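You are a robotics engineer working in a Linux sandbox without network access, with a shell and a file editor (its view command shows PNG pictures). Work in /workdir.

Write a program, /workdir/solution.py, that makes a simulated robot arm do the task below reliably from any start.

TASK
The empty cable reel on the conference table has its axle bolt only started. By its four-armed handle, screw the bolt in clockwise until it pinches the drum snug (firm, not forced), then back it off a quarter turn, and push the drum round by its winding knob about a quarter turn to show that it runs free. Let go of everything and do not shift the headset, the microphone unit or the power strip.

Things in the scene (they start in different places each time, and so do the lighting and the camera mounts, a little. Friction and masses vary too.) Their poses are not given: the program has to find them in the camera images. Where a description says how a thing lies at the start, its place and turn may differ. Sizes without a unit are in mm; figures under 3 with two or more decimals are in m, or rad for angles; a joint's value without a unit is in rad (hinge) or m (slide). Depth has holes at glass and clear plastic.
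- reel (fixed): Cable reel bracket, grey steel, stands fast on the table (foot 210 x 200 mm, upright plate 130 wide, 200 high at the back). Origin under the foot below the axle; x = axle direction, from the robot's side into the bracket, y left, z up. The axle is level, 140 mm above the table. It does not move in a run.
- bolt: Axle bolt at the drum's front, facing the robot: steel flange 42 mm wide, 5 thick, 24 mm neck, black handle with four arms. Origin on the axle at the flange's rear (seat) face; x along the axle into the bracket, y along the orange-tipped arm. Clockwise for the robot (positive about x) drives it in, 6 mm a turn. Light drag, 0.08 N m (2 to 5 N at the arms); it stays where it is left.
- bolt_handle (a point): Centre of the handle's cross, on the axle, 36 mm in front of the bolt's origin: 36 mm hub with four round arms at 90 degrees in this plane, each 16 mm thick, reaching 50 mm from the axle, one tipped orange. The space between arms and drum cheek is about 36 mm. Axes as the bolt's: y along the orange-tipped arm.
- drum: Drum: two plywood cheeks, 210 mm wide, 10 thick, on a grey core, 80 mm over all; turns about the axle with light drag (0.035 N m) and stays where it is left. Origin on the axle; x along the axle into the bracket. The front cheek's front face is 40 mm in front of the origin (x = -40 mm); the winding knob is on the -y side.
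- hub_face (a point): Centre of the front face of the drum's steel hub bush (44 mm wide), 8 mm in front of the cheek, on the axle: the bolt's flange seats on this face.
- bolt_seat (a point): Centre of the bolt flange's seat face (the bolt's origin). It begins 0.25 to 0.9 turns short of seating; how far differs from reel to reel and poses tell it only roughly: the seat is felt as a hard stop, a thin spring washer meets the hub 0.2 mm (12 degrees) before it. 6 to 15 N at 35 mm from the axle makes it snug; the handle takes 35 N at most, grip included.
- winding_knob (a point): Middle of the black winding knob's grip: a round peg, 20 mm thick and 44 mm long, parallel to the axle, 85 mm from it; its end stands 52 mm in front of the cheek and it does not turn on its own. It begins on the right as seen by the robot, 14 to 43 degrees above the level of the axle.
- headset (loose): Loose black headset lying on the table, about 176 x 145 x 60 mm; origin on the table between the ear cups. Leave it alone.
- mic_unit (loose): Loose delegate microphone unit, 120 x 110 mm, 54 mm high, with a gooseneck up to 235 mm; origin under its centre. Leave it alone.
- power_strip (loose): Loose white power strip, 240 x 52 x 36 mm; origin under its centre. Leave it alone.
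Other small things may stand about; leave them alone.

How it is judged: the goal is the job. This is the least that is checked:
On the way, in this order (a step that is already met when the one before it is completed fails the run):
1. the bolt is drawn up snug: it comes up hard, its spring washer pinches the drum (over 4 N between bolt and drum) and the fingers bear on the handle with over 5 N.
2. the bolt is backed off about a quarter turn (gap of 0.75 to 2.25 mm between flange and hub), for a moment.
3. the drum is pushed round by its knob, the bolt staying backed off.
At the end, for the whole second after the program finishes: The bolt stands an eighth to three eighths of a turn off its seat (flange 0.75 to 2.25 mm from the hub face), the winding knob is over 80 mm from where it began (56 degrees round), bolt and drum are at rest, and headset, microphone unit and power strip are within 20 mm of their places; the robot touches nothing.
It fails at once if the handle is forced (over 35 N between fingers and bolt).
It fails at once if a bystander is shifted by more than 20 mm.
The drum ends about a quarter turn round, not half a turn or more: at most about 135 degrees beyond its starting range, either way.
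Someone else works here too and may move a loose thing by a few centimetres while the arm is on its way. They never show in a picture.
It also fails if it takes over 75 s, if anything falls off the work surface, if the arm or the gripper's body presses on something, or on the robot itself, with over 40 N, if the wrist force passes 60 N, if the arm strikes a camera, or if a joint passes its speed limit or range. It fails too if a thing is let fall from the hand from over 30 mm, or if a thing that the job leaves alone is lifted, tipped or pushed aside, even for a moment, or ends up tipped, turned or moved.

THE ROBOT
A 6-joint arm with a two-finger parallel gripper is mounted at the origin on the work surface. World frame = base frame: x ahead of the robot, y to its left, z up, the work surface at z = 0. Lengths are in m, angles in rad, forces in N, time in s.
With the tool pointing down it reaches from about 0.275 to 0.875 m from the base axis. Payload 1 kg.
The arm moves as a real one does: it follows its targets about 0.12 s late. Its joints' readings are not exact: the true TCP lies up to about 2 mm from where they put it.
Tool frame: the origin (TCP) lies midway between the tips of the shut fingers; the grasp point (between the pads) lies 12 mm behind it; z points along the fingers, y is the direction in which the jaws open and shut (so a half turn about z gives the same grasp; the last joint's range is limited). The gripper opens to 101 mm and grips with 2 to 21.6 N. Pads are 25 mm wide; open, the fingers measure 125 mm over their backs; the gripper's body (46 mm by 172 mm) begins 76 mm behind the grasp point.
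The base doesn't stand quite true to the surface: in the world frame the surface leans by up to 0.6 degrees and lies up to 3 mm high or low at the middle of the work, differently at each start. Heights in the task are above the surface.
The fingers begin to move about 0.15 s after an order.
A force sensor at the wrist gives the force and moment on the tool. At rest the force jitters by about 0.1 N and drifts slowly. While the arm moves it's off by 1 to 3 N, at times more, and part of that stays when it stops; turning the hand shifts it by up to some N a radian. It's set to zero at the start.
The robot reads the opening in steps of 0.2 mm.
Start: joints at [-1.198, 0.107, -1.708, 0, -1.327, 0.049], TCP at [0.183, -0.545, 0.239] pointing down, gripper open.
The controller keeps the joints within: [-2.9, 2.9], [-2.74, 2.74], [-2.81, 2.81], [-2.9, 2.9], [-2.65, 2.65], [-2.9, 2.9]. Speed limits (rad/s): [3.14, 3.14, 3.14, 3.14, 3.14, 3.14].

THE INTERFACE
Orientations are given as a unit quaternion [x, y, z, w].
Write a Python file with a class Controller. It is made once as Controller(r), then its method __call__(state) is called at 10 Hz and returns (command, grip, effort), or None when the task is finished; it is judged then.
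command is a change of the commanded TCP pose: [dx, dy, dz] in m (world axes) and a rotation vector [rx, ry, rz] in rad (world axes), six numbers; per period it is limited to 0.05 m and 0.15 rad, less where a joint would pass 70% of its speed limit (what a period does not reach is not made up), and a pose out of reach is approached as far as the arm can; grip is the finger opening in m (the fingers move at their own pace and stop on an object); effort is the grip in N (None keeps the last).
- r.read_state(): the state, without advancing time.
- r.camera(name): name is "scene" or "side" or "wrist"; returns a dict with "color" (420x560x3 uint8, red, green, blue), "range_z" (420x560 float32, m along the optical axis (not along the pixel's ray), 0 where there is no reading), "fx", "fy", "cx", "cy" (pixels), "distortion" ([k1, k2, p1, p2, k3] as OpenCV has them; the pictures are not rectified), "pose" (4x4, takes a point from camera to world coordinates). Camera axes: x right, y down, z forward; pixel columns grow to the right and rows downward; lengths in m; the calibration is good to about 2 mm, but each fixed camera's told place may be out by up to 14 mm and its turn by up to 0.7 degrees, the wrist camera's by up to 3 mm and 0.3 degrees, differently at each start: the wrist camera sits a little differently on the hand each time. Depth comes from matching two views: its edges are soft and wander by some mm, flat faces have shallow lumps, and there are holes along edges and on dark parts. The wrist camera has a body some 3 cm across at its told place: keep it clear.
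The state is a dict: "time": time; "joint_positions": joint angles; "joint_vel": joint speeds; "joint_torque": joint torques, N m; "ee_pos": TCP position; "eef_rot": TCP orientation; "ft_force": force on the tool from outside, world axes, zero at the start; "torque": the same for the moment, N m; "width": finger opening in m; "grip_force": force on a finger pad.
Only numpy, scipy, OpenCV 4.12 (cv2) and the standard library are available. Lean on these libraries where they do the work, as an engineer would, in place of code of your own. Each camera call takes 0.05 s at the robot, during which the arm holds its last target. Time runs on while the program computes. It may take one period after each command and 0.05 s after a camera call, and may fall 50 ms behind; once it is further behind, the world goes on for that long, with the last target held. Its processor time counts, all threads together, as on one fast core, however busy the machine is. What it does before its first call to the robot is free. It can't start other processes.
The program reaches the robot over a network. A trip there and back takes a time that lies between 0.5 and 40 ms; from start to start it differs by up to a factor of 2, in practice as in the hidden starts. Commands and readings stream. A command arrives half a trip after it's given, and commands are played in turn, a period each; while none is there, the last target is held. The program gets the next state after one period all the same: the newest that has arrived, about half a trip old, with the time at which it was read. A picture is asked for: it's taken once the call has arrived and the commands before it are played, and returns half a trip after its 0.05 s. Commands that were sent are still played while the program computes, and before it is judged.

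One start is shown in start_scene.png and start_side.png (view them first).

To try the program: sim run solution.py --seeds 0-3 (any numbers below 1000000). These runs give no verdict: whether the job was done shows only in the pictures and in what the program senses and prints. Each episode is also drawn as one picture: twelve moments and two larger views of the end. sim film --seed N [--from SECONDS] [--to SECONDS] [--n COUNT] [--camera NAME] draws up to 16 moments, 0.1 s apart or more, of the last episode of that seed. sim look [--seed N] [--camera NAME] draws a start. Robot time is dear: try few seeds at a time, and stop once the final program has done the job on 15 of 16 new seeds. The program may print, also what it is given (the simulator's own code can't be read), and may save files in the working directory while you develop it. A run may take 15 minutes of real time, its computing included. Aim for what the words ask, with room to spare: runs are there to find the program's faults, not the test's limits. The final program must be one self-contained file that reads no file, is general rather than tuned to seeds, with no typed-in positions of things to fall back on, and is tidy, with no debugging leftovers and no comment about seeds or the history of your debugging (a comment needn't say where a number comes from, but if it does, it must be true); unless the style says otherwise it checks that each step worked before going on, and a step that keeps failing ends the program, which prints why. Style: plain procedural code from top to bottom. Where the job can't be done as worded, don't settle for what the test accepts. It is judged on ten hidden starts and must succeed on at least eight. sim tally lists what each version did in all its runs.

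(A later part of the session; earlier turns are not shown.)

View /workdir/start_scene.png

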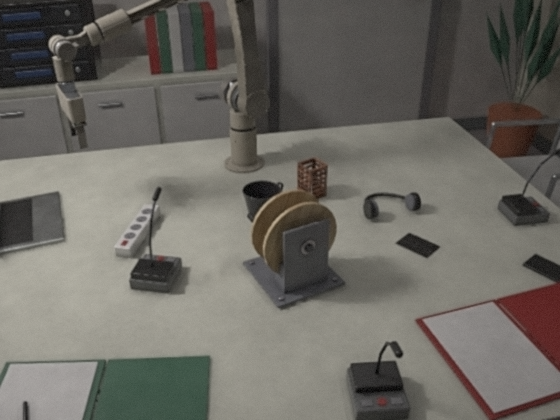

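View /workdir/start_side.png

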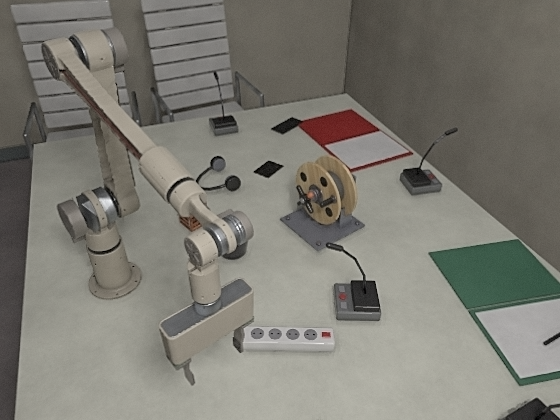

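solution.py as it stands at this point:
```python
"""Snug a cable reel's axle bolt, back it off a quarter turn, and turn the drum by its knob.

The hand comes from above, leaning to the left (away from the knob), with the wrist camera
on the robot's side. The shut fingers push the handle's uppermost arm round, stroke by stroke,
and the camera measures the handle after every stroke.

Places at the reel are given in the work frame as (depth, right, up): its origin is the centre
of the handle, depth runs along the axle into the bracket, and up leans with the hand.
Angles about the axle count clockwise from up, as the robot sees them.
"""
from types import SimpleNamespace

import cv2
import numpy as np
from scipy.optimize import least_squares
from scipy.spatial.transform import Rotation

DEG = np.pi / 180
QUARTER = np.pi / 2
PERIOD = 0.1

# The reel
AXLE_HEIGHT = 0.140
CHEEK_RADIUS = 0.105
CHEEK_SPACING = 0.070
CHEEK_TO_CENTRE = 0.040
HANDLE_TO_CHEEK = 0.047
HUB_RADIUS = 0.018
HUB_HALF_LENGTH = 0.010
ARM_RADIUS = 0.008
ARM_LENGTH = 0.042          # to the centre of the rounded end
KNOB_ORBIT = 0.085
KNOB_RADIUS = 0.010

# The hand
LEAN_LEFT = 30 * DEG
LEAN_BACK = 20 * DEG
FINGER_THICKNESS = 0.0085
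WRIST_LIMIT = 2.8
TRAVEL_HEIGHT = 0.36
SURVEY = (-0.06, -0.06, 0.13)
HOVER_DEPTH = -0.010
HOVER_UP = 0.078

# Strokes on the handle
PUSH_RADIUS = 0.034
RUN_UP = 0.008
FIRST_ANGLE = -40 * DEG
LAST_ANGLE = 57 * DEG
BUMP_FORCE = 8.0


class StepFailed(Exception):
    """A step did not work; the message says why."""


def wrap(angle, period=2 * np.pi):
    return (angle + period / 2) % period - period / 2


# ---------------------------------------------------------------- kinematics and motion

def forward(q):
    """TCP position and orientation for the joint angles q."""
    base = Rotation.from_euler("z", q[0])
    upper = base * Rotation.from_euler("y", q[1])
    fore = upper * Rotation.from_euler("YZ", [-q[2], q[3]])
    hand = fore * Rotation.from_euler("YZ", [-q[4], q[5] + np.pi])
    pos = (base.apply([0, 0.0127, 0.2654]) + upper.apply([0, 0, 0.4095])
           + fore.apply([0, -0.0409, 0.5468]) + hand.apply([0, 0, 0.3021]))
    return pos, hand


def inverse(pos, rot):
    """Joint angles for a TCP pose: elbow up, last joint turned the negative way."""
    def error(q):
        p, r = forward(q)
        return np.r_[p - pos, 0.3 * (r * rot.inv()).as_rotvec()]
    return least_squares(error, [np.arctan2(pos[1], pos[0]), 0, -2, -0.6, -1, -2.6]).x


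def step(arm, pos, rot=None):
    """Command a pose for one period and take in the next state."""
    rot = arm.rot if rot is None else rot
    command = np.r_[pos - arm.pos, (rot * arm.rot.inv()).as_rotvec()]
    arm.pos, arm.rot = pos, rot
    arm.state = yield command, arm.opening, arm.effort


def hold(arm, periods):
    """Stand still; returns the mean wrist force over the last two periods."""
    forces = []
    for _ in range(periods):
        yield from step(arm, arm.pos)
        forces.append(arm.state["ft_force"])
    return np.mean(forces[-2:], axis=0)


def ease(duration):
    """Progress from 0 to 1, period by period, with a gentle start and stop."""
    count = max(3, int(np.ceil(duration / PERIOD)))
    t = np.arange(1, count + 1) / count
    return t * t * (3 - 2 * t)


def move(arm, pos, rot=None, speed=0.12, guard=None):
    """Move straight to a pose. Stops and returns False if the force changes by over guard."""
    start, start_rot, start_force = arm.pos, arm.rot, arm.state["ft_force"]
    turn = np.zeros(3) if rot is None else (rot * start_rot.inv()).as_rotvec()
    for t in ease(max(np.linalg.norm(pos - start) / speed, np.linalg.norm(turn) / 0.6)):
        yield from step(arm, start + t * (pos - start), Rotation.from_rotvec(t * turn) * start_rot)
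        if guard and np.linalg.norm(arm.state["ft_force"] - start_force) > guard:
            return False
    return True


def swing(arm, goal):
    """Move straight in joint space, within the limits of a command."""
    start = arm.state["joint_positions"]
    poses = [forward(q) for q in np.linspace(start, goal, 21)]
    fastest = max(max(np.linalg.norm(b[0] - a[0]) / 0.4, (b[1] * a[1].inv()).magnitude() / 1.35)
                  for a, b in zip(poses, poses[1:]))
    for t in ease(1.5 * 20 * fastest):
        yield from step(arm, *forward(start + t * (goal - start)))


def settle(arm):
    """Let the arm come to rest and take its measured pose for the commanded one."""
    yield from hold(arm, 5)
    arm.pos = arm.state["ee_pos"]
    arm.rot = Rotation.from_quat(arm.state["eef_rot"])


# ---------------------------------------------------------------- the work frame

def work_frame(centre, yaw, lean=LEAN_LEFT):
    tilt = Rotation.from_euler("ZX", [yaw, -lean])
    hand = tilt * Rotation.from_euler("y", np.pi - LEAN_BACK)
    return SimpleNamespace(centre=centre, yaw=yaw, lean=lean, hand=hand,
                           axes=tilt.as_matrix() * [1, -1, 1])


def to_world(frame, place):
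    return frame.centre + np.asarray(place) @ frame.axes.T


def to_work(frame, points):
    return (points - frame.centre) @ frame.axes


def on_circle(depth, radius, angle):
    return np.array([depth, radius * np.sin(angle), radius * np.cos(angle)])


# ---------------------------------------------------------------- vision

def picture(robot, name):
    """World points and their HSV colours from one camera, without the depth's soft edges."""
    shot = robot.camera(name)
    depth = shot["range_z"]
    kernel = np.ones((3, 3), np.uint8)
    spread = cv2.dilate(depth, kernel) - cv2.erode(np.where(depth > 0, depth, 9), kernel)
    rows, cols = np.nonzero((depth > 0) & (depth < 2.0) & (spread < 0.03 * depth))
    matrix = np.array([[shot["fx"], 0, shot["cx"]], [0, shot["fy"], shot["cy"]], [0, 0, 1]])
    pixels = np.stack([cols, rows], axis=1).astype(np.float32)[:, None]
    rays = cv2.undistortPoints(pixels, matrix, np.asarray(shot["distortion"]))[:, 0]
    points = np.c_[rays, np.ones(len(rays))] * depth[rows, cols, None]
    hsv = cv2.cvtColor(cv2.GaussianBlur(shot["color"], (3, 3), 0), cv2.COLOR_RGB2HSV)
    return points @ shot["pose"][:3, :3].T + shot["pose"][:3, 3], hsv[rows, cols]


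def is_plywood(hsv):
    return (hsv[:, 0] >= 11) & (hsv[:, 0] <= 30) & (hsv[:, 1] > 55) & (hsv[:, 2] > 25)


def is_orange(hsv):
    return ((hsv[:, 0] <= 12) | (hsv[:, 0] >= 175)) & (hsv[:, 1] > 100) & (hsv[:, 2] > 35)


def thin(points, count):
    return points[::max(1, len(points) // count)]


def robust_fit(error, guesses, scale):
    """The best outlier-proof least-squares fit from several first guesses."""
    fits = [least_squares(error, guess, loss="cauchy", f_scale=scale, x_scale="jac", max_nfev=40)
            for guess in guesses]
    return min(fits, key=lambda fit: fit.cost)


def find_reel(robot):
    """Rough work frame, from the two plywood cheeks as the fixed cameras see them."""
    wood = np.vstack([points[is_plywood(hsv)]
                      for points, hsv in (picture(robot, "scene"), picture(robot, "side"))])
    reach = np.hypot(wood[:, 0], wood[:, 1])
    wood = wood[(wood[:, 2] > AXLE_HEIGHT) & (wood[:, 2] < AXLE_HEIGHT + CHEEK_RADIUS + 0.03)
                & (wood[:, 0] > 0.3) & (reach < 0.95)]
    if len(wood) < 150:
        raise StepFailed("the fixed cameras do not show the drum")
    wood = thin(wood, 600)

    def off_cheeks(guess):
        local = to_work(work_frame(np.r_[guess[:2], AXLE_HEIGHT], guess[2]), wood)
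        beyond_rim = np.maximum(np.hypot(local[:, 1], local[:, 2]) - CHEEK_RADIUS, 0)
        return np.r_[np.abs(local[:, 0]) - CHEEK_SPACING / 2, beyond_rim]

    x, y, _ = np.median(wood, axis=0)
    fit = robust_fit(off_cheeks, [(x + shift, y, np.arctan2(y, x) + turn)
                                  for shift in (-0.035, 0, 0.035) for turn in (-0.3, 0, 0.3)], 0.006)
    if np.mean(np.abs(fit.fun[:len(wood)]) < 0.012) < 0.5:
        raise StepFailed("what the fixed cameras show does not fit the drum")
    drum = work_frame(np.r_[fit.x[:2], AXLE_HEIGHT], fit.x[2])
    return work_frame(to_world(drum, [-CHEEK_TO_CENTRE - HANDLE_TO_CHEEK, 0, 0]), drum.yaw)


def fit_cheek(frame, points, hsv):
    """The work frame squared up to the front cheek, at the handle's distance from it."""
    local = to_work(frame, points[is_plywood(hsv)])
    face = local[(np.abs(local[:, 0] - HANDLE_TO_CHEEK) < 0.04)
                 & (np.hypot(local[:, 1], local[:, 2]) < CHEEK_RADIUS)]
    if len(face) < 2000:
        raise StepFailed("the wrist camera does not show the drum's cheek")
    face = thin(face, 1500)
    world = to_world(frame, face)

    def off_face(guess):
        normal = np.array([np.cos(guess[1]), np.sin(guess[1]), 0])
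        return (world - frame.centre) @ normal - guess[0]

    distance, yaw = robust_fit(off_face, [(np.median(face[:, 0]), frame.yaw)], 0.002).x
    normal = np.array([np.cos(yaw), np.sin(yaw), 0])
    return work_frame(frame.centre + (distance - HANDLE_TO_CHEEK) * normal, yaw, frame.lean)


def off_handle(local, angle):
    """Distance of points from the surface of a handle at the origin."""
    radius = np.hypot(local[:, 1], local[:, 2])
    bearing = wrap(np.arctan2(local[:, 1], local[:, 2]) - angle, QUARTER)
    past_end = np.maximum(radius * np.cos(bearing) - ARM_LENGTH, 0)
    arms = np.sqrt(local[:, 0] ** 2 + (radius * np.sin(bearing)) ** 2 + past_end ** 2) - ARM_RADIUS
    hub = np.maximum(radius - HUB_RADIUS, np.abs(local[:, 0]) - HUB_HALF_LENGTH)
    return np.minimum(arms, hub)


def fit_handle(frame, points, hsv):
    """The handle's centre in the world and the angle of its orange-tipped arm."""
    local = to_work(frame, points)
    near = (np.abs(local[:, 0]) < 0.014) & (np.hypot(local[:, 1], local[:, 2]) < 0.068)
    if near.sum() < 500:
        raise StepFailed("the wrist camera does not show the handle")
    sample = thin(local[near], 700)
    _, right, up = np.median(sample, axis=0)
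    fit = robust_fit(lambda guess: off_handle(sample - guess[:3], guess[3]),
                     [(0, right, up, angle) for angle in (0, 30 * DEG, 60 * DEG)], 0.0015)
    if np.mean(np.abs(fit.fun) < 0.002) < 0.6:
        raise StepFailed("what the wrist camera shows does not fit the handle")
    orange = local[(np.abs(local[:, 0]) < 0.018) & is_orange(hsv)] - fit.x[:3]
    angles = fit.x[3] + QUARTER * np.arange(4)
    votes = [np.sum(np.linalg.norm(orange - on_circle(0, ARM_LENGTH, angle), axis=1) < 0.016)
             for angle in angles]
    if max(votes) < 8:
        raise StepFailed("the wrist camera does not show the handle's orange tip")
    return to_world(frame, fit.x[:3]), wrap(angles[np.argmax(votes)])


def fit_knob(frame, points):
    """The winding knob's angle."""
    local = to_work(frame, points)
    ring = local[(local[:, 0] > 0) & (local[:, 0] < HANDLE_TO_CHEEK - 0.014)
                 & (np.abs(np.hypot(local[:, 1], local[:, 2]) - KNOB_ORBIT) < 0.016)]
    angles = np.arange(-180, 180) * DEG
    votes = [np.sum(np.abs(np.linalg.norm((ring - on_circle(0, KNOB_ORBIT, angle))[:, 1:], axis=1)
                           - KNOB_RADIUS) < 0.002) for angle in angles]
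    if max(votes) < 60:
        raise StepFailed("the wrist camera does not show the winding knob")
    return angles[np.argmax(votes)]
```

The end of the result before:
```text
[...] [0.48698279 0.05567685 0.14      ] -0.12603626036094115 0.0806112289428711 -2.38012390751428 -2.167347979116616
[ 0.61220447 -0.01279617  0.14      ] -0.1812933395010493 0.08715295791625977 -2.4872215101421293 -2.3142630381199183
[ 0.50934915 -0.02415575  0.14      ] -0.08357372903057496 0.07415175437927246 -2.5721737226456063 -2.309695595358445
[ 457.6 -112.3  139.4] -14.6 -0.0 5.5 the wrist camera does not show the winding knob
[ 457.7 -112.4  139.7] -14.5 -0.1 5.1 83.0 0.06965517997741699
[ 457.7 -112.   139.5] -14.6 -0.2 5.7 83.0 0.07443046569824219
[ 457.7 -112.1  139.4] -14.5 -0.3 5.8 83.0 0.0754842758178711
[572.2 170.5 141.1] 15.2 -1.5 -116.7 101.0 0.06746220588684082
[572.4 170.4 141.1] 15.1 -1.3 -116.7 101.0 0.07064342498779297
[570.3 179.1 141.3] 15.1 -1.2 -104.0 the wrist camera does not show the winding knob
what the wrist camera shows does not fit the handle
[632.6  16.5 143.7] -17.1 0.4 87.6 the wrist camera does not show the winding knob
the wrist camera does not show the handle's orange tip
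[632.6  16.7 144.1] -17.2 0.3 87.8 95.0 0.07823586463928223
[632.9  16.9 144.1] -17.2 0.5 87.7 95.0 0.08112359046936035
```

```bash
cd /workdir; sim run p3.py --seeds 0
```

```text
seed 0: ran (40.48 s)
  peaks (forces smoothed over 0.04 s; joint_speed as a share of its limit): {'wrist_N': 7.46, 'joint_speed': 0.24}
  printed:
    [ 0.55662291  0.22072748 -1.50068095 -0.60283872 -1.5747961  -2.33983637]
    7.725 [ 4.91360066e-04 -2.87993108e-05  1.13435662e-03] [ 5.91282817e-04 -1.02028874e-03  5.35668630e-05]
    c [0.37329862 4.87879038 1.32903758] [2.90331597 4.88795444 1.32374671] -0.20836100409972647
    ang 87.55379882047747 knob 95.0
    -2 10.6 [  2.  -18.3  33.6] [-0.3 -0.2 -0.8] [ 0.2 -0.2  0.3] 0.0004 0.0
    0 10.7 [  2.  -16.7  34. ] [-0.3 -1.7 -1.2] [ 0.2 -0.2  0.3] 0.0004 0.0
    1 10.8 [  2.  -15.3  34.3] [-0.5 -2.  -1.6] [-0.4  0.4 -0.3] 0.0004 0.0
    4 10.9 [  2.  -14.   34.5] [-0.5 -3.  -1.7] [ 0.3 -1.3 -0.3] 0.0004 0.6
    6 11.0 [  2.  -12.7  34.7] [-0.5 -3.6 -1.7] [ 0.5 -2.4 -1.1] 0.0004 1.0
    8 11.1 [  2.  -11.4  34.8] [-0.4 -3.3 -1.5] [ 0.9 -2.3 -1.3] 0.0004 1.1
    10 11.2 [  2.  -10.   34.9] [-0.4 -3.  -1.2] [ 0.3 -2.8 -1.2] 0.0004 1.2
    12 11.3 [ 2.  -8.7 34.9] [-0.4 -2.6 -1. ] [ 0.4 -2.5 -1.3] 0.0004 1.1
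    15 11.4 [ 2.  -7.3 34.9] [-0.3 -2.3 -0.8] [ 0.5 -2.5 -0.9] 0.0004 1.1
    17 11.5 [ 2.  -6.  34.8] [-0.4 -2.  -0.5] [ 0.  -3.1 -0.9] 0.0004 1.1
    19 11.6 [ 2.  -4.7 34.7] [-0.4 -2.1 -0.4] [ 0.1 -2.8 -0. ] 0.0004 1.2
    21 11.7 [ 2.  -3.3 34.5] [-0.3 -2.  -0.2] [ 0.2 -2.2 -0.1] 0.0004 1.2
    23 11.8 [ 2.  -2.  34.3] [-0.3 -1.9 -0.2] [ 0.3 -2.8 -0.4] 0.0004 1.2
    26 11.9 [ 2.  -0.7 34. ] [-0.2 -1.9 -0.1] [ 0.8 -2.7 -0.4] 0.0004 1.2
    28 12.0 [ 2.   0.6 33.7] [-0.2 -1.8  0. ] [ 0.3 -2.9  0.2] 0.0004 1.2
    30 12.1 [ 2.   1.9 33.3] [-0.2 -1.7  0.1] [ 0.3 -2.7  0.8] 0.0004 1.2
    32 12.2 [ 2.   3.2 32.9] [-0.1 -1.7  0.3] [-0.  -2.6  0.6] 0.0004 1.3
    34 12.3 [ 2.   4.4 32.5] [-0.1 -1.7  0.4] [-0.3 -2.8  0.9] 0.0004 1.3
    37 12.4 [ 2.   5.7 31.9] [-0.1 -1.6  0.4] [-0.4 -2.7  1.2] 0.0004 1.3
    39 12.5 [ 2.   6.9 31.4] [-0.1 -1.4  0.5] [-0.3 -2.7  1.7] 0.0004 1.3
    41 12.6 [ 2.   8.1 30.7] [-0.1 -1.5  0.6] [-0.4 -2.7  1.7] 0.0004 1.3
    43 12.7 [ 2.   9.2 30.1] [-0.  -1.4  0.6] [-0.3 -2.2  1.6] 0.0004 1.3
    45 12.8 [ 2.  10.4 29.4] [ 0.  -1.4  0.7] [-0.3 -2.5  2.1] 0.0004 1.3
    48 12.9 [ 2.  11.5 28.6] [ 0.  -1.3  0.7] [-0.2 -1.9  2. ] 0.0004 1.3
    50 13.0 [ 2.  12.6 27.9] [-0.  -1.2  0.4] [ 0.3 -1.5  2. ] 0.0004 1.3
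    52 13.1 [ 2.  13.6 27. ] [-0.  -1.3  0.6] [ 0.2 -2.1  2.3] 0.0004 1.3
    54 13.2 [ 2.  14.7 26.2] [-0.  -1.2  0.6] [ 0.2 -2.   2.5] 0.0004 1.3
    56 13.3 [ 2.  15.6 25.2] [ 0.  -1.1  0.8] [ 0.2 -1.8  2.1] 0.0004 1.3
    h 13.4 [ 2.  15.6 25.2] [-0.3 -0.1  0. ] [-0.  -1.4  2.7] 0.0004 1.3
    h 13.5 [ 2.  15.6 25.2] [-0.3  0.6 -0.8] [-0.7 -1.1  2.6] 0.0004 1.3
    h 13.6 [ 2.  15.6 25.2] [-0.3  0.6 -0.8] [-0.4 -1.   2.6] 0.0004 1.3
    free 14.2 [ 2.   7.6 29.2] [-0.6  0.2 -1.9] [ 0.1 -0.   0. ] 0.0004 0.0
    look 15.2917 [ 1.31027377 -0.29516402  0.27593969] 145.7278506175981 58.17405179712065 knob 95.0
    -34 17.8 [  2.  -40.2  23.6] [-0.2 -0.3 -0.8] [ 0.1 -0.2 -0.1] 0.0004 0.0
    -32 17.9 [  2.  -38.8  24.6] [-0.3 -1.4 -1.9] [-0.2 -0.6 -0.1] 0.0004 0.0
    -29 18.0 [  2.  -37.4  25.5] [-0.4 -2.  -2.5] [-0.3 -0.3 -0.3] 0.0004 0.0
    -27 18.1 [  2.  -36.   26.4] [-0.4 -2.9 -2.6] [ 0.3 -1.6 -1.2] 0.0004 0.6
    -25 18.2 [  2.  -34.6  27.3] [-0.4 -3.5 -2.7] [ 0.6 -1.6 -1.7] 0.0004 0.9
    -23 18.3 [  2.  -33.1  28.1] [-0.3 -3.  -1.9] [ 0.7 -1.9 -0.6] 0.0004 0.9
    -21 18.4 [  2.  -31.6  28.9] [-0.2 -3.  -1.6] [ 0.  -2.1 -0.3] 0.0004 1.0
    -18 18.5 [  2.  -30.1  29.6] [-0.2 -2.9 -1.2] [ 0.2 -2.2 -0.3] 0.0004 1.1
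    -16 18.6 [  2.  -28.5  30.3] [-0.1 -2.8 -0.9] [-0.3 -3.2 -0.3] 0.0004 1.2
    -14 18.7 [  2.  -27.   30.9] [-0.1 -2.9 -0.7] [-0.2 -3.   0.4] 0.0004 1.3
    -12 18.8 [  2.  -25.4  31.5] [-0.  -2.8 -0.5] [-0.4 -3.5  1. ] 0.0004 1.4
    -10 18.9 [  2.  -23.8  32.1] [ 0.  -2.8 -0.3] [-0.  -3.1  1.3] 0.0004 1.5
    -7 19.0 [  2.  -22.3  32.6] [ 0.1 -2.8 -0.1] [-0.5 -3.2  1.5] 0.0004 1.5
    -5 19.1 [  2.  -20.7  33. ] [ 0.1 -2.8  0.1] [-0.7 -2.9  2.4] 0.0004 1.6
    -3 19.2 [  2.  -19.   33.5] [ 0.2 -2.7  0.2] [-1.  -3.4  3.4] 0.0004 1.6
    -1 19.3 [  2.  -17.4  33.8] [ 0.2 -2.6  0.3] [-0.6 -3.4  2.6] 0.0004 1.5
    0 19.4 [  2.  -15.9  34.1] [ 0.2 -1.9 -0.7] [-0.1 -3.3  2.4] 0.0004 1.4
    3 19.5 [  2.  -14.6  34.4] [ 0.2 -1.5 -1. ] [ 0.4 -2.9  2.4] 0.0004 1.4
    5 19.6 [  2.  -13.3  34.6] [ 0.2 -1.6 -1. ] [ 0.4 -3.5  2.6] 0.0004 1.4
    7 19.7 [  2.  -12.   34.8] [ 0.2 -1.7 -1. ] [ 0.4 -3.1  2.5] 0.0004 1.5
    9 19.8 [  2.  -10.6  34.9] [ 0.2 -1.7 -0.9] [ 0.7 -3.   2.1] 0.0004 1.5
    11 19.9 [ 2.  -9.3 34.9] [ 0.2 -1.6 -0.8] [ 1.2 -2.8  2.3] 0.0004 1.5
    14 20.0 [ 2.  -8.  34.9] [ 0.2 -1.6 -0.7] [ 1.3 -2.9  2.3] 0.0004 1.5
    16 20.1 [ 2.  -6.6 34.9] [-0.3 -1.3 -1.1] [ 1.1 -2.2  1.8] 0.0004 1.4
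    18 20.2 [ 2.  -5.3 34.8] [-0.3 -1.7 -0.9] [ 1.2 -3.   1.7] 0.0004 1.4
    20 20.3 [ 2.  -3.9 34.6] [-0.2 -1.6 -0.8] [ 1.9 -3.   1.8] 0.0004 1.4
    22 20.4 [ 2.  -2.6 34.4] [-0.2 -1.6 -0.7] [ 1.9 -2.8  1.7] 0.0004 1.4
    25 20.5 [ 2.  -1.3 34.2] [-0.2 -1.7 -0.5] [ 2.  -2.4  1.8] 0.0004 1.3
    27 20.6 [ 2.   0.  33.9] [-0.2 -1.6 -0.4] [ 2.1 -2.9  1.7] 0.0004 1.3
    29 20.7 [ 2.   1.3 33.5] [-0.2 -1.6 -0.3] [ 1.8 -2.9  1.6] 0.0004 1.3
    31 20.8 [ 2.   2.6 33.1] [-0.6 -1.6 -0.5] [ 1.3 -2.1  2.1] 0.0004 1.3
    33 20.9 [ 2.   3.8 32.7] [-0.6 -1.5 -0.3] [ 1.1 -2.4  1.6] 0.0004 1.3
    36 21.0 [ 2.   5.1 32.2] [-0.5 -1.5 -0.2] [ 1.1 -2.4  2.3] 0.0004 1.3
    38 21.1 [ 2.   6.3 31.6] [-0.8 -1.3 -0.3] [ 0.9 -2.2  2.2] 0.0004 1.1
    40 21.2 [ 2.   7.5 31. ] [-0.9 -1.6 -0.6] [ 1.3 -2.2  2.4] 0.0004 1.3
    42 21.3 [ 2.   8.7 30.4] [-0.8 -1.7 -0.3] [ 0.7 -2.3  2.2] 0.0004 1.4
    44 21.4 [ 2.   9.8 29.7] [-0.7 -1.7 -0.1] [ 0.6 -2.7  2.6] 0.0004 1.5
    47 21.5 [ 2. 11. 29.] [-0.6 -1.8  0.1] [-0.1 -2.8  2.6] 0.0004 1.6
    49 21.6 [ 2.  12.1 28.2] [-0.5 -1.8  0.2] [ 0.2 -2.7  2.6] 0.0004 1.7
    51 21.7 [ 2.  13.1 27.4] [-0.6 -1.9  0.3] [-0.3 -2.8  3. ] 0.0004 2.0
    53 21.8 [ 2.  14.2 26.6] [-0.5 -2.7  0.8] [-0.2 -4.   4. ] 0.0004 2.8
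    55 21.9 [ 2.  15.2 25.7] [-0.7 -3.6  1.5] [-1.5 -4.7  5. ] 0.0004 3.2
    h 22.0 [ 2.  15.2 25.7] [-0.6 -3.3  1.3] [-1.8 -5.3  5.2] 0.0004 3.6
    h 22.1 [ 2.  15.2 25.7] [-0.6 -3.3  1.3] [-1.9 -5.2  5.2] 0.0004 3.7
    h 22.2 [ 2.  15.2 25.7] [-0.6 -3.4  1.3] [-1.9 -5.4  5.1] 0.0004 3.7
    free 22.8 [ 2.   7.2 29.7] [-1.   2.3 -2.5] [-0.6 -0.9  1.9] 0.0004 0.7
    look 23.925 [ 2.56334909 -0.27169052  0.33577768] -136.97007864635663 77.30207073604525 knob 95.0
    43 26.4 [ 2.   8.9 30.3] [-0.3 -0.3 -0.8] [ 0.1  0.3 -0.5] 0.0004 0.0
    45 26.5 [ 2.  10.  29.6] [-0.3 -1.2 -0.2] [-0.1  0.  -0.2] 0.0004 0.0
    47 26.6 [ 2.  11.1 28.9] [-0.4 -1.6 -0. ] [-0.1 -0.3 -0.2] 0.0004 0.0
    49 26.7 [ 2.  12.2 28.1] [-0.2 -2.2  0.4] [-0.3 -0.9  0.5] 0.0004 0.4
    51 26.8 [ 2.  13.3 27.3] [-0.1 -2.9  1.1] [-0.5 -1.4  0.4] 0.0004 1.0
    54 26.9 [ 2.  14.3 26.4] [-0.1 -3.6  1.7] [-1.1 -2.4  1.5] 0.0004 1.6
    56 27.0 [ 2.  15.3 25.5] [ 0.  -4.2  2.3] [-1.3 -3.4  2.6] 0.0004 2.4
    h 27.1 [ 2.  15.3 25.5] [ 0.1 -3.8  2. ] [-1.6 -4.8  3.3] 0.0004 3.1
    h 27.2 [ 2.  15.3 25.5] [ 0.1 -3.8  1.9] [-1.7 -4.9  3.4] 0.0004 3.2
    h 27.3 [ 2.  15.3 25.5] [ 0.1 -3.8  1.9] [-1.6 -5.1  3.5] 0.0004 3.2
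    free 27.9 [ 2.   7.3 29.5] [-0.4  2.  -1.8] [-0.2  0.3  0.8] 0.0004 0.4
    look 28.9583 [ 2.58863286 -0.32051171  0.24305011] -136.85832712875126 0.11175151760537293 knob 95.0
    43 31.4 [ 2.   8.9 30.3] [-0.3 -0.3 -0.9] [-0.2  0.  -0.1] 0.0004 0.0
    45 31.5 [ 2.  10.1 29.6] [-0.3 -1.2 -0.2] [-0.1 -0.   0. ] 0.0004 0.0
    47 31.6 [ 2.  11.2 28.9] [-0.4 -1.6 -0. ] [-0.2 -0.1 -0.1] 0.0004 0.1
    49 31.7 [ 2.  12.3 28.1] [-0.2 -2.3  0.4] [-0.3 -1.1  0.4] 0.0004 0.4
    51 31.8 [ 2.  13.3 27.3] [-0.1 -2.9  1.1] [-0.5 -1.9  1. ] 0.0004 1.0
    54 31.9 [ 2.  14.4 26.4] [-0.1 -3.6  1.7] [-0.8 -2.9  1.8] 0.0004 1.6
    56 32.0 [ 2.  15.4 25.5] [-0.  -4.2  2.3] [-1.  -3.9  2.7] 0.0004 2.4
    h 32.1 [ 2.  15.4 25.5] [ 0.1 -3.9  2. ] [-1.6 -5.1  3.5] 0.0004 3.2
    h 32.2 [ 2.  15.4 25.5] [ 0.1 -3.8  2. ] [-1.8 -5.   3.8] 0.0004 3.2
    h 32.3 [ 2.  15.4 25.5] [ 0.1 -3.8  1.9] [-1.7 -5.1  3.8] 0.0004 3.2
    free 32.9 [ 2.   7.4 29.5] [-0.3  2.  -1.8] [-0.1  0.3  1.2] 0.0004 0.4
    look 33.9917 [ 2.68855189 -0.28509602  0.32494703] -136.9236167361966 -0.06528960744535395 knob 95.0
    43 36.4 [ 2.   8.9 30.3] [-0.3 -0.3 -0.8] [-0.4  0.2 -0.2] 0.0004 0.0
    45 36.5 [ 2.  10.  29.6] [-0.3 -1.2 -0.2] [ 0.1  0.  -0.1] 0.0004 0.0
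    47 36.6 [ 2.  11.2 28.9] [-0.4 -1.6 -0.1] [-0.4 -0.  -0.3] 0.0004 0.0
    49 36.7 [ 2.  12.2 28.1] [-0.2 -2.3  0.5] [-0.3 -0.7  0.2] 0.0004 0.4
    51 36.8 [ 2.  13.3 27.3] [-0.2 -2.9  1.1] [-0.5 -1.6  1.2] 0.0004 1.0
    54 36.9 [ 2.  14.3 26.4] [-0.1 -3.6  1.7] [-0.8 -2.8  1.9] 0.0004 1.6
    56 37.0 [ 2.  15.3 25.5] [ 0.  -4.2  2.3] [-1.  -3.9  2.8] 0.0004 2.4
    h 37.1 [ 2.  15.3 25.5] [ 0.1 -3.9  2. ] [-1.8 -4.5  3.7] 0.0004 3.1
    h 37.2 [ 2.  15.3 25.5] [ 0.1 -3.8  2. ] [-1.7 -4.7  3.8] 0.0004 3.2
    h 37.3 [ 2.  15.3 25.5] [ 0.1 -3.8  2. ] [-1.7 -4.6  3.7] 0.0004 3.2
    free 37.9 [ 2.   7.3 29.5] [-0.3  2.  -1.8] [-0.1  0.5  1. ] 0.0004 0.4
    look 39.025 [ 2.52152063 -0.3102417   0.25630407] -136.81413774459256 0.1094789916040422 knob 95.0
seed 0 drawn, picture: /workdir/pics/film_12_0.png
1 run
```

```bash
cd /workdir; python3 - <<'E'
s=open('solution.py').read()
a=s.index('# The hand\n');b=s.index('class StepFailed')
s=s[:a]+'''# The hand
LEAN_LEFT = 30 * DEG
LEAN_BACK = 20 * DEG
FINGER_THICKNESS = 0.0085
FULL_EFFORT = 20.0
WRIST_LIMIT = 2.8
TRAVEL_HEIGHT = 0.36
BUMP_FORCE = 8.0

# Where the fingertips wait while the camera looks, in the work frame
SURVEY = (-0.06, -0.06, 0.13)
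HOVER = (-0.010, -0.025, 0.076)

# Strokes on the handle
PUSH_DEPTH = 0.002
PUSH_RADIUS = 0.034
RUN_UP = 0.008
LAST_ANGLE = 56 * DEG
STROKE_STEP = 3.2 * DEG     # per period
STALL_TORQUE = 0.22         # N m, well above the thread's drag
SNUG_TORQUE = 0.36          # N m, about 10 N at 35 mm
LOOSEN_TORQUE = 0.55        # N m, the most that backing off may take
PRESS_TRAVEL = 0.014
BACK_OFF_TOLERANCE = 10 * DEG

# Turning the drum
KNOB_DEPTH = 0.011
KNOB_GRASP = 0.015          # from the fingertips back to the knob's axis
KNOB_OPENING = 0.040
KNOB_EFFORT = 4.0
DRUM_TOLERANCE = 15 * DEG


'''+s[b:]
s=s.replace('''def work_frame(centre, yaw, lean=LEAN_LEFT):
    tilt = Rotation.from_euler("ZX", [yaw, -lean])
    hand = tilt * Rotation.from_euler("y", np.pi - LEAN_BACK)
    return SimpleNamespace(centre=centre, yaw=yaw, lean=lean, hand=hand,
                           axes=tilt.as_matrix() * [1, -1, 1])
''','''def work_frame(centre, yaw):
    tilt = Rotation.from_euler("ZX", [yaw, -LEAN_LEFT])
    return SimpleNamespace(centre=centre, yaw=yaw, tilt=tilt, axes=tilt.as_matrix() * [1, -1, 1])
''').replace(", yaw, frame.lean)",", yaw)")
s=s.replace('''# ---------------------------------------------------------------- vision
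''','''def hand_attitude(frame):
    """The hand's working orientation, twisted as far as the last joint's range demands."""
    hand = frame.tilt * Rotation.from_euler("y", np.pi - LEAN_BACK)
    wrist = inverse(to_world(frame, [KNOB_DEPTH, KNOB_ORBIT, 0]), hand)[5]
    return hand * Rotation.from_euler("z", max(0, -WRIST_LIMIT - wrist))


# ---------------------------------------------------------------- vision
''')
s+='''

def look(robot, arm, frame, place, measure):
    """Measure something in a wrist picture taken from a place, or failing that from nearby."""
    for shift in ([0, 0, 0], [-0.02, -0.02, 0.02], [-0.02, 0.04, 0.02]):
        yield from move(arm, to_world(frame, np.add(place, shift)))
        yield from hold(arm, 2)
        try:
            return measure(frame, *picture(robot, "wrist"))
        except StepFailed as failure:
            reason = failure
    raise reason


def measure_reel(frame, points, hsv):
    """The exact work frame and the handle's angle."""
    frame = fit_cheek(frame, points, hsv)
    centre, handle = fit_handle(frame, points, hsv)
    return work_frame(centre, frame.yaw), handle


def measure_handle(frame, points, hsv):
    return fit_handle(frame, points, hsv)[1]


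# ---------------------------------------------------------------- strokes on the handle
# A stroke's sense is +1 for clockwise and -1 for anticlockwise; its angles count in that sense.

def contact(angle, sense):
    """Where the shut fingers meet an arm at an angle: the point on the arm, the direction
    of the push, and the place of the TCP.

    While the arm rises, a finger's back pushes its rounded end; past the top, the
    fingertip's edge pushes its flank.
    """
    past_top = max(angle, 0)
    direction = np.array([0, np.cos(past_top), -np.sin(past_top)])
    point = on_circle(0, PUSH_RADIUS if angle > 0 else ARM_LENGTH, angle) - ARM_RADIUS * direction
    tip = np.array([PUSH_DEPTH, point[1] - FINGER_THICKNESS,
                    PUSH_RADIUS * np.cos(angle) + ARM_RADIUS * np.sin(angle)])
    mirror = np.array([1, sense, 1])
    return point * mirror, direction * mirror, tip * mirror


def handle_torque(arm, frame, rest_force, angle, sense):
    """The fingers' torque on the handle, in the sense of the stroke."""
    point, _, _ = contact(angle, sense)
    force = (rest_force - arm.state["ft_force"]) @ frame.axes
    return sense * (point[2] * force[1] - point[1] * force[2])


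def enter(arm, frame, angle, sense):
    """Lower the fingers behind an arm. Returns the wrist force at rest, or None after a bump."""
    _, direction, tip = contact(angle, sense)
    entry = tip - RUN_UP * direction
    above = to_world(frame, [PUSH_DEPTH, entry[1], HOVER[2] - 0.008])
    yield from move(arm, above)
    if not (yield from move(arm, to_world(frame, entry), speed=0.06, guard=BUMP_FORCE)):
        yield from move(arm, above)
        return None
    return (yield from hold(arm, 3))


def sweep(arm, frame, rest_force, start, stop, sense, limit):
    """Push an arm from start to stop. Returns the angle reached and whether the torque
    passed the limit there."""
    _, direction, tip = contact(start, sense)
    for share in (0.75, 0.5, 0.25):
        yield from step(arm, to_world(frame, tip - share * RUN_UP * direction))
    for angle in np.r_[np.arange(start, stop, STROKE_STEP), stop, stop, stop]:
        yield from step(arm, to_world(frame, contact(angle, sense)[2]))
        force = np.linalg.norm(arm.state["ft_force"] - rest_force)
        if handle_torque(arm, frame, rest_force, angle, sense) > limit or force > 2 * BUMP_FORCE:
            return angle, True
    return stop, False


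def press(arm, frame, rest_force, angle):
    """Lean on a stalled arm. Returns the snug torque once it holds, or None if the arm gives way."""
    push = frame.axes @ contact(angle, 1)[1]
    start, torques = arm.pos, []
    yield from hold(arm, 2)
    for _ in range(30):
        torques.append(handle_torque(arm, frame, rest_force, angle, 1))
        if len(torques) >= 4 and min(torques[-4:]) > 0.92 * SNUG_TORQUE:
            return np.mean(torques[-4:])
        if (np.linalg.norm(arm.pos - start) > PRESS_TRAVEL
                or np.linalg.norm(arm.state["ft_force"] - rest_force) > 2.5 * BUMP_FORCE):
            break
        advance = np.clip(0.012 * (SNUG_TORQUE - torques[-1]), 0, 0.001)
        yield from step(arm, arm.pos + advance * push)
    return None


def leave(arm, frame, angle, sense):
    """Take the load off the arm and lift the fingers out of the handle."""
    clear = to_work(frame, arm.state["ee_pos"]) - RUN_UP * contact(angle, sense)[1]
    yield from move(arm, to_world(frame, clear), speed=0.05)
    yield from move(arm, to_world(frame, [PUSH_DEPTH, clear[1], HOVER[2] - 0.008]), speed=0.09)


# ---------------------------------------------------------------- the job

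def approach(robot, arm):
    """Bring the hand to the reel. Returns the exact work frame and the handle's angle."""
    frame = find_reel(robot)
    yield from move(arm, np.r_[arm.pos[:2], TRAVEL_HEIGHT], speed=0.16)
    yield from settle(arm)
    survey, hand = to_world(frame, SURVEY), hand_attitude(frame)
    yield from swing(arm, inverse(np.r_[survey[:2], TRAVEL_HEIGHT], hand))
    yield from move(arm, survey, speed=0.16)
    yield from settle(arm)
    if np.linalg.norm(arm.pos - survey) > 0.02 or (arm.rot * hand.inv()).magnitude() > 0.1:
        raise StepFailed("the hand did not reach the reel")
    frame, handle = yield from look(robot, arm, frame, SURVEY, measure_reel)
    yield from move(arm, to_world(frame, HOVER), hand_attitude(frame))
    return frame, handle


def tighten(robot, arm, frame, handle):
    """Screw the bolt in until it is snug. Returns the handle's angle at the seat."""
    turned, idle = 0.0, 0
    while idle < 3 and turned < 1.2 * 2 * np.pi:
        start, torque = wrap(handle, QUARTER), None
        rest_force = yield from enter(arm, frame, start, 1)
        if rest_force is not None:
            angle, stalled = yield from sweep(arm, frame, rest_force, start, LAST_ANGLE, 1,
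                                              STALL_TORQUE)
            if stalled:
                torque = yield from press(arm, frame, rest_force, angle)
            yield from leave(arm, frame, angle, 1)
        before, handle = handle, (yield from look(robot, arm, frame, HOVER, measure_handle))
        gained = wrap(handle - before)
        turned += gained
        # The seat counts only if the arm stands where the fingers met the resistance.
        if torque is not None and abs(start + gained - angle) < 30 * DEG:
            print(f"snug with {torque:.2f} N m after {turned / DEG:.0f} degrees")
            return handle
        idle = idle + 1 if gained < 5 * DEG else 0
    raise StepFailed(f"the bolt did not come up snug (turned {turned / DEG:.0f} degrees)")


def back_off(robot, arm, frame, seat):
    """Turn the bolt back a quarter turn from its seat."""
    handle = seat
    for _ in range(5):
        remaining = QUARTER - wrap(seat - handle)
        start = wrap(-handle, QUARTER)
        rest_force = yield from enter(arm, frame, start, -1)
        if rest_force is not None:
            angle, _ = yield from sweep(arm, frame, rest_force, start,
                                        min(start + remaining, LAST_ANGLE), -1, LOOSEN_TORQUE)
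            yield from leave(arm, frame, angle, -1)
        handle = yield from look(robot, arm, frame, HOVER, measure_handle)
        if wrap(seat - handle) > QUARTER - BACK_OFF_TOLERANCE:
            print(f"backed off {wrap(seat - handle) / DEG:.0f} degrees")
            return
    raise StepFailed(f"the bolt came back only {wrap(seat - handle) / DEG:.0f} degrees")


def carry_knob(arm, frame, start, stop):
    """Take the knob lightly between the fingers, push it round the axle, and let go."""
    def grasp(angle):
        knob = to_world(frame, on_circle(KNOB_DEPTH, KNOB_ORBIT, angle))
        return knob + arm.rot.apply([0, 0, KNOB_GRASP])

    lift = arm.rot.apply([0, 0, -0.05])
    outward = frame.axes @ [0, 0.003, 0]    # keeps the inner finger clear of the handle
    arm.opening, arm.effort = KNOB_OPENING, KNOB_EFFORT
    clear_of_handle = to_work(frame, grasp(start) + outward + lift)
    clear_of_handle[2] = max(clear_of_handle[2], HOVER[2])
    yield from move(arm, to_world(frame, clear_of_handle), speed=0.15)
    if (yield from move(arm, grasp(start) + outward, speed=0.07, guard=BUMP_FORCE)):
        arm.opening = 0.0
        yield from move(arm, grasp(start))
        rest_force = yield from hold(arm, 5)
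        for t in ease(abs(stop - start) / (30 * DEG)):
            if (abs(arm.state["width"] - 2 * KNOB_RADIUS) > 0.008
                    or np.linalg.norm(arm.state["ft_force"] - rest_force) > 2 * BUMP_FORCE):
                break
            yield from step(arm, grasp(start + t * (stop - start)))
        yield from hold(arm, 2)
        arm.opening = KNOB_OPENING - 0.006
        yield from hold(arm, 4)
    raised = to_work(frame, arm.pos + lift)
    raised[2] = max(raised[2], HOVER[2])
    yield from move(arm, to_world(frame, raised), speed=0.08)
    arm.opening, arm.effort = 0.0, FULL_EFFORT


def turn_drum(robot, arm, frame):
    """Push the drum a quarter turn anticlockwise, which carries the knob over the top."""
    first = knob = yield from look(robot, arm, frame, SURVEY, measure_knob)
    for _ in range(3):
        yield from carry_knob(arm, frame, knob, first - QUARTER)
        knob = yield from look(robot, arm, frame, SURVEY, measure_knob)
        if abs(wrap(first - knob) - QUARTER) < DRUM_TOLERANCE:
            print(f"drum turned {wrap(first - knob) / DEG:.0f} degrees")
            return
    raise StepFailed(f"the drum turned {wrap(first - knob) / DEG:.0f} degrees, not a quarter turn")


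def job(robot, state):
    arm = SimpleNamespace(state=state, pos=state["ee_pos"], rot=Rotation.from_quat(state["eef_rot"]),
                          opening=0.0, effort=FULL_EFFORT)
    try:
        frame, handle = yield from approach(robot, arm)
        seat = yield from tighten(robot, arm, frame, handle)
        yield from back_off(robot, arm, frame, seat)
        yield from turn_drum(robot, arm, frame)
        handle = yield from look(robot, arm, frame, SURVEY, measure_handle)
        off_seat = wrap(seat - handle)
        if abs(off_seat - QUARTER) > 3 * BACK_OFF_TOLERANCE:
            raise StepFailed(f"the bolt ended {off_seat / DEG:.0f} degrees off its seat")
        print(f"done: the bolt stands {off_seat / DEG:.0f} degrees off its seat")
    except StepFailed as failure:
        print(f"stopped: {failure}")


class Controller:
    """Plays job(), one command per period."""

    def __init__(self, robot):
        self.robot = robot
        self.steps = None

    def __call__(self, state):
        try:
            if self.steps is None:
                self.steps = job(self.robot, state)
                return next(self.steps)
            return self.steps.send(state)
        except StopIteration:
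            return None
'''
s=s.replace('def fit_knob(frame, points):','def measure_knob(frame, points, hsv):')
open('solution.py','w').write(s)
E
cat > dbg_tail.py <<'E'

import pickle
_LOG=[];_SH=[];_F=[None]
_step=step
def step(arm,pos,rot=None):
    import sys
    names=[];f=sys._getframe(1)
    while f and len(names)<3: names.append(f.f_code.co_name);f=f.f_back
    yield from _step(arm,pos,rot)
    _LOG.append((names,arm.pos,arm.state))
_mr=measure_reel
def measure_reel(f,p,h):
    o=_mr(f,p,h);_F[0]=o[0];print('reel',o[0].centre.round(3),round(o[0].yaw/DEG,1),'coarse err',(to_work(f,o[0].centre)*1e3).round(1));return o
_fh=fit_handle
def fit_handle(f,p,h):
    try:o=_fh(f,p,h)
    except StepFailed as e: print('FAIL',e);raise
    print(' t%.1f handle %.1f'%(_LOG[-1][2]['time'],o[1]/DEG),(to_work(f,o[0])*1e3).round(1));return o
_mk=measure_knob
def measure_knob(f,p,h):
    try:o=_mk(f,p,h)
    except StepFailed as e: print('FAIL',e);raise
    print(' t%.1f knob %.0f'%(_LOG[-1][2]['time'],o/DEG));return o
_job=job
class _R:
    def __init__(s,r):s.r=r
    def camera(s,n):
        c=s.r.camera(n);_SH.append((n,c));return c
def job(r,st):
    yield from _job(_R(r),st)
    Q=np.array([l[2]['joint_positions'] for l in _LOG]);print('qmin',Q.min(0).round(2),'qmax',Q.max(0).round(2))
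    if _F[0]:
        fn='d/r_%.3f_%.3f.pkl'%tuple(_F[0].centre[:2]);pickle.dump((_F[0],_LOG,_SH),open(fn,'wb'));print(fn)
E
cat solution.py dbg_tail.py > dbg.py; sim run dbg.py --seeds 0,3 || sim run dbg.py --seeds 0
```

```text
seed 0: ran (39.5 s)
  peaks (forces smoothed over 0.04 s; joint_speed as a share of its limit): {'wrist_N': 10.78, 'joint_speed': 0.24}
  printed:
     t8.1 handle 87.7 [0.5 4.8 1.5]
    reel [0.632 0.018 0.144] -17.0 coarse err [3.1 4.8 1.5]
     t14.1 handle 144.4 [ 1.1 -0.2  0.1]
     t21.1 handle -136.9 [ 2.4 -0.1  0. ]
    snug with 0.36 N m after 135 degrees
     t27.7 handle 132.6 [ 0.9 -0.3  0.1]
    backed off 91 degrees
     t28.7 knob 95
     t37.6 knob 4
    drum turned 91 degrees
     t38.1 handle 132.6 [ 0.8  0.2 -0.3]
    done: the bolt stands 91 degrees off its seat
    qmin [-1.2   0.07 -1.88 -0.71 -1.58 -2.42] qmax [ 0.56  0.39 -1.5   0.   -1.08  0.05]
    d/r_0.632_0.018.pkl
seed 3: ran (51.79 s)
  peaks (forces smoothed over 0.04 s; joint_speed as a share of its limit): {'wrist_N': 11.27, 'joint_speed': 0.25}
  printed:
     t8.4 handle -165.3 [-1.8 -5.3  0.3]
    reel [ 0.478 -0.097  0.138] 2.1 coarse err [-11.3  -5.4   0.3]
     t13.6 handle -128.0 [0.8 0.3 0.2]
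     t20.1 handle -37.8 [2.4 0.2 0.4]
     t26.5 handle 51.4 [3.8 0.1 0.4]
     t33.5 handle 134.8 [5.3 0.2 0.3]
    snug with 0.37 N m after 300 degrees
     t40.1 handle 47.5 [3.7 0.2 0.4]
    backed off 87 degrees
     t41.1 knob 91
     t49.9 knob 1
    drum turned 90 degrees
     t50.4 handle 47.4 [ 3.4  0.2 -0.3]
    done: the bolt stands 87 degrees off its seat
    qmin [-1.2  -0.5  -2.39 -0.78 -1.57 -2.84] qmax [ 0.53  0.12 -1.5   0.   -0.74  0.05]
    d/r_0.478_-0.097.pkl
seed 0 drawn, picture: /workdir/pics/film_14_0.png
seed 3 drawn, picture: /workdir/pics/film_14_3.png
2 run
```

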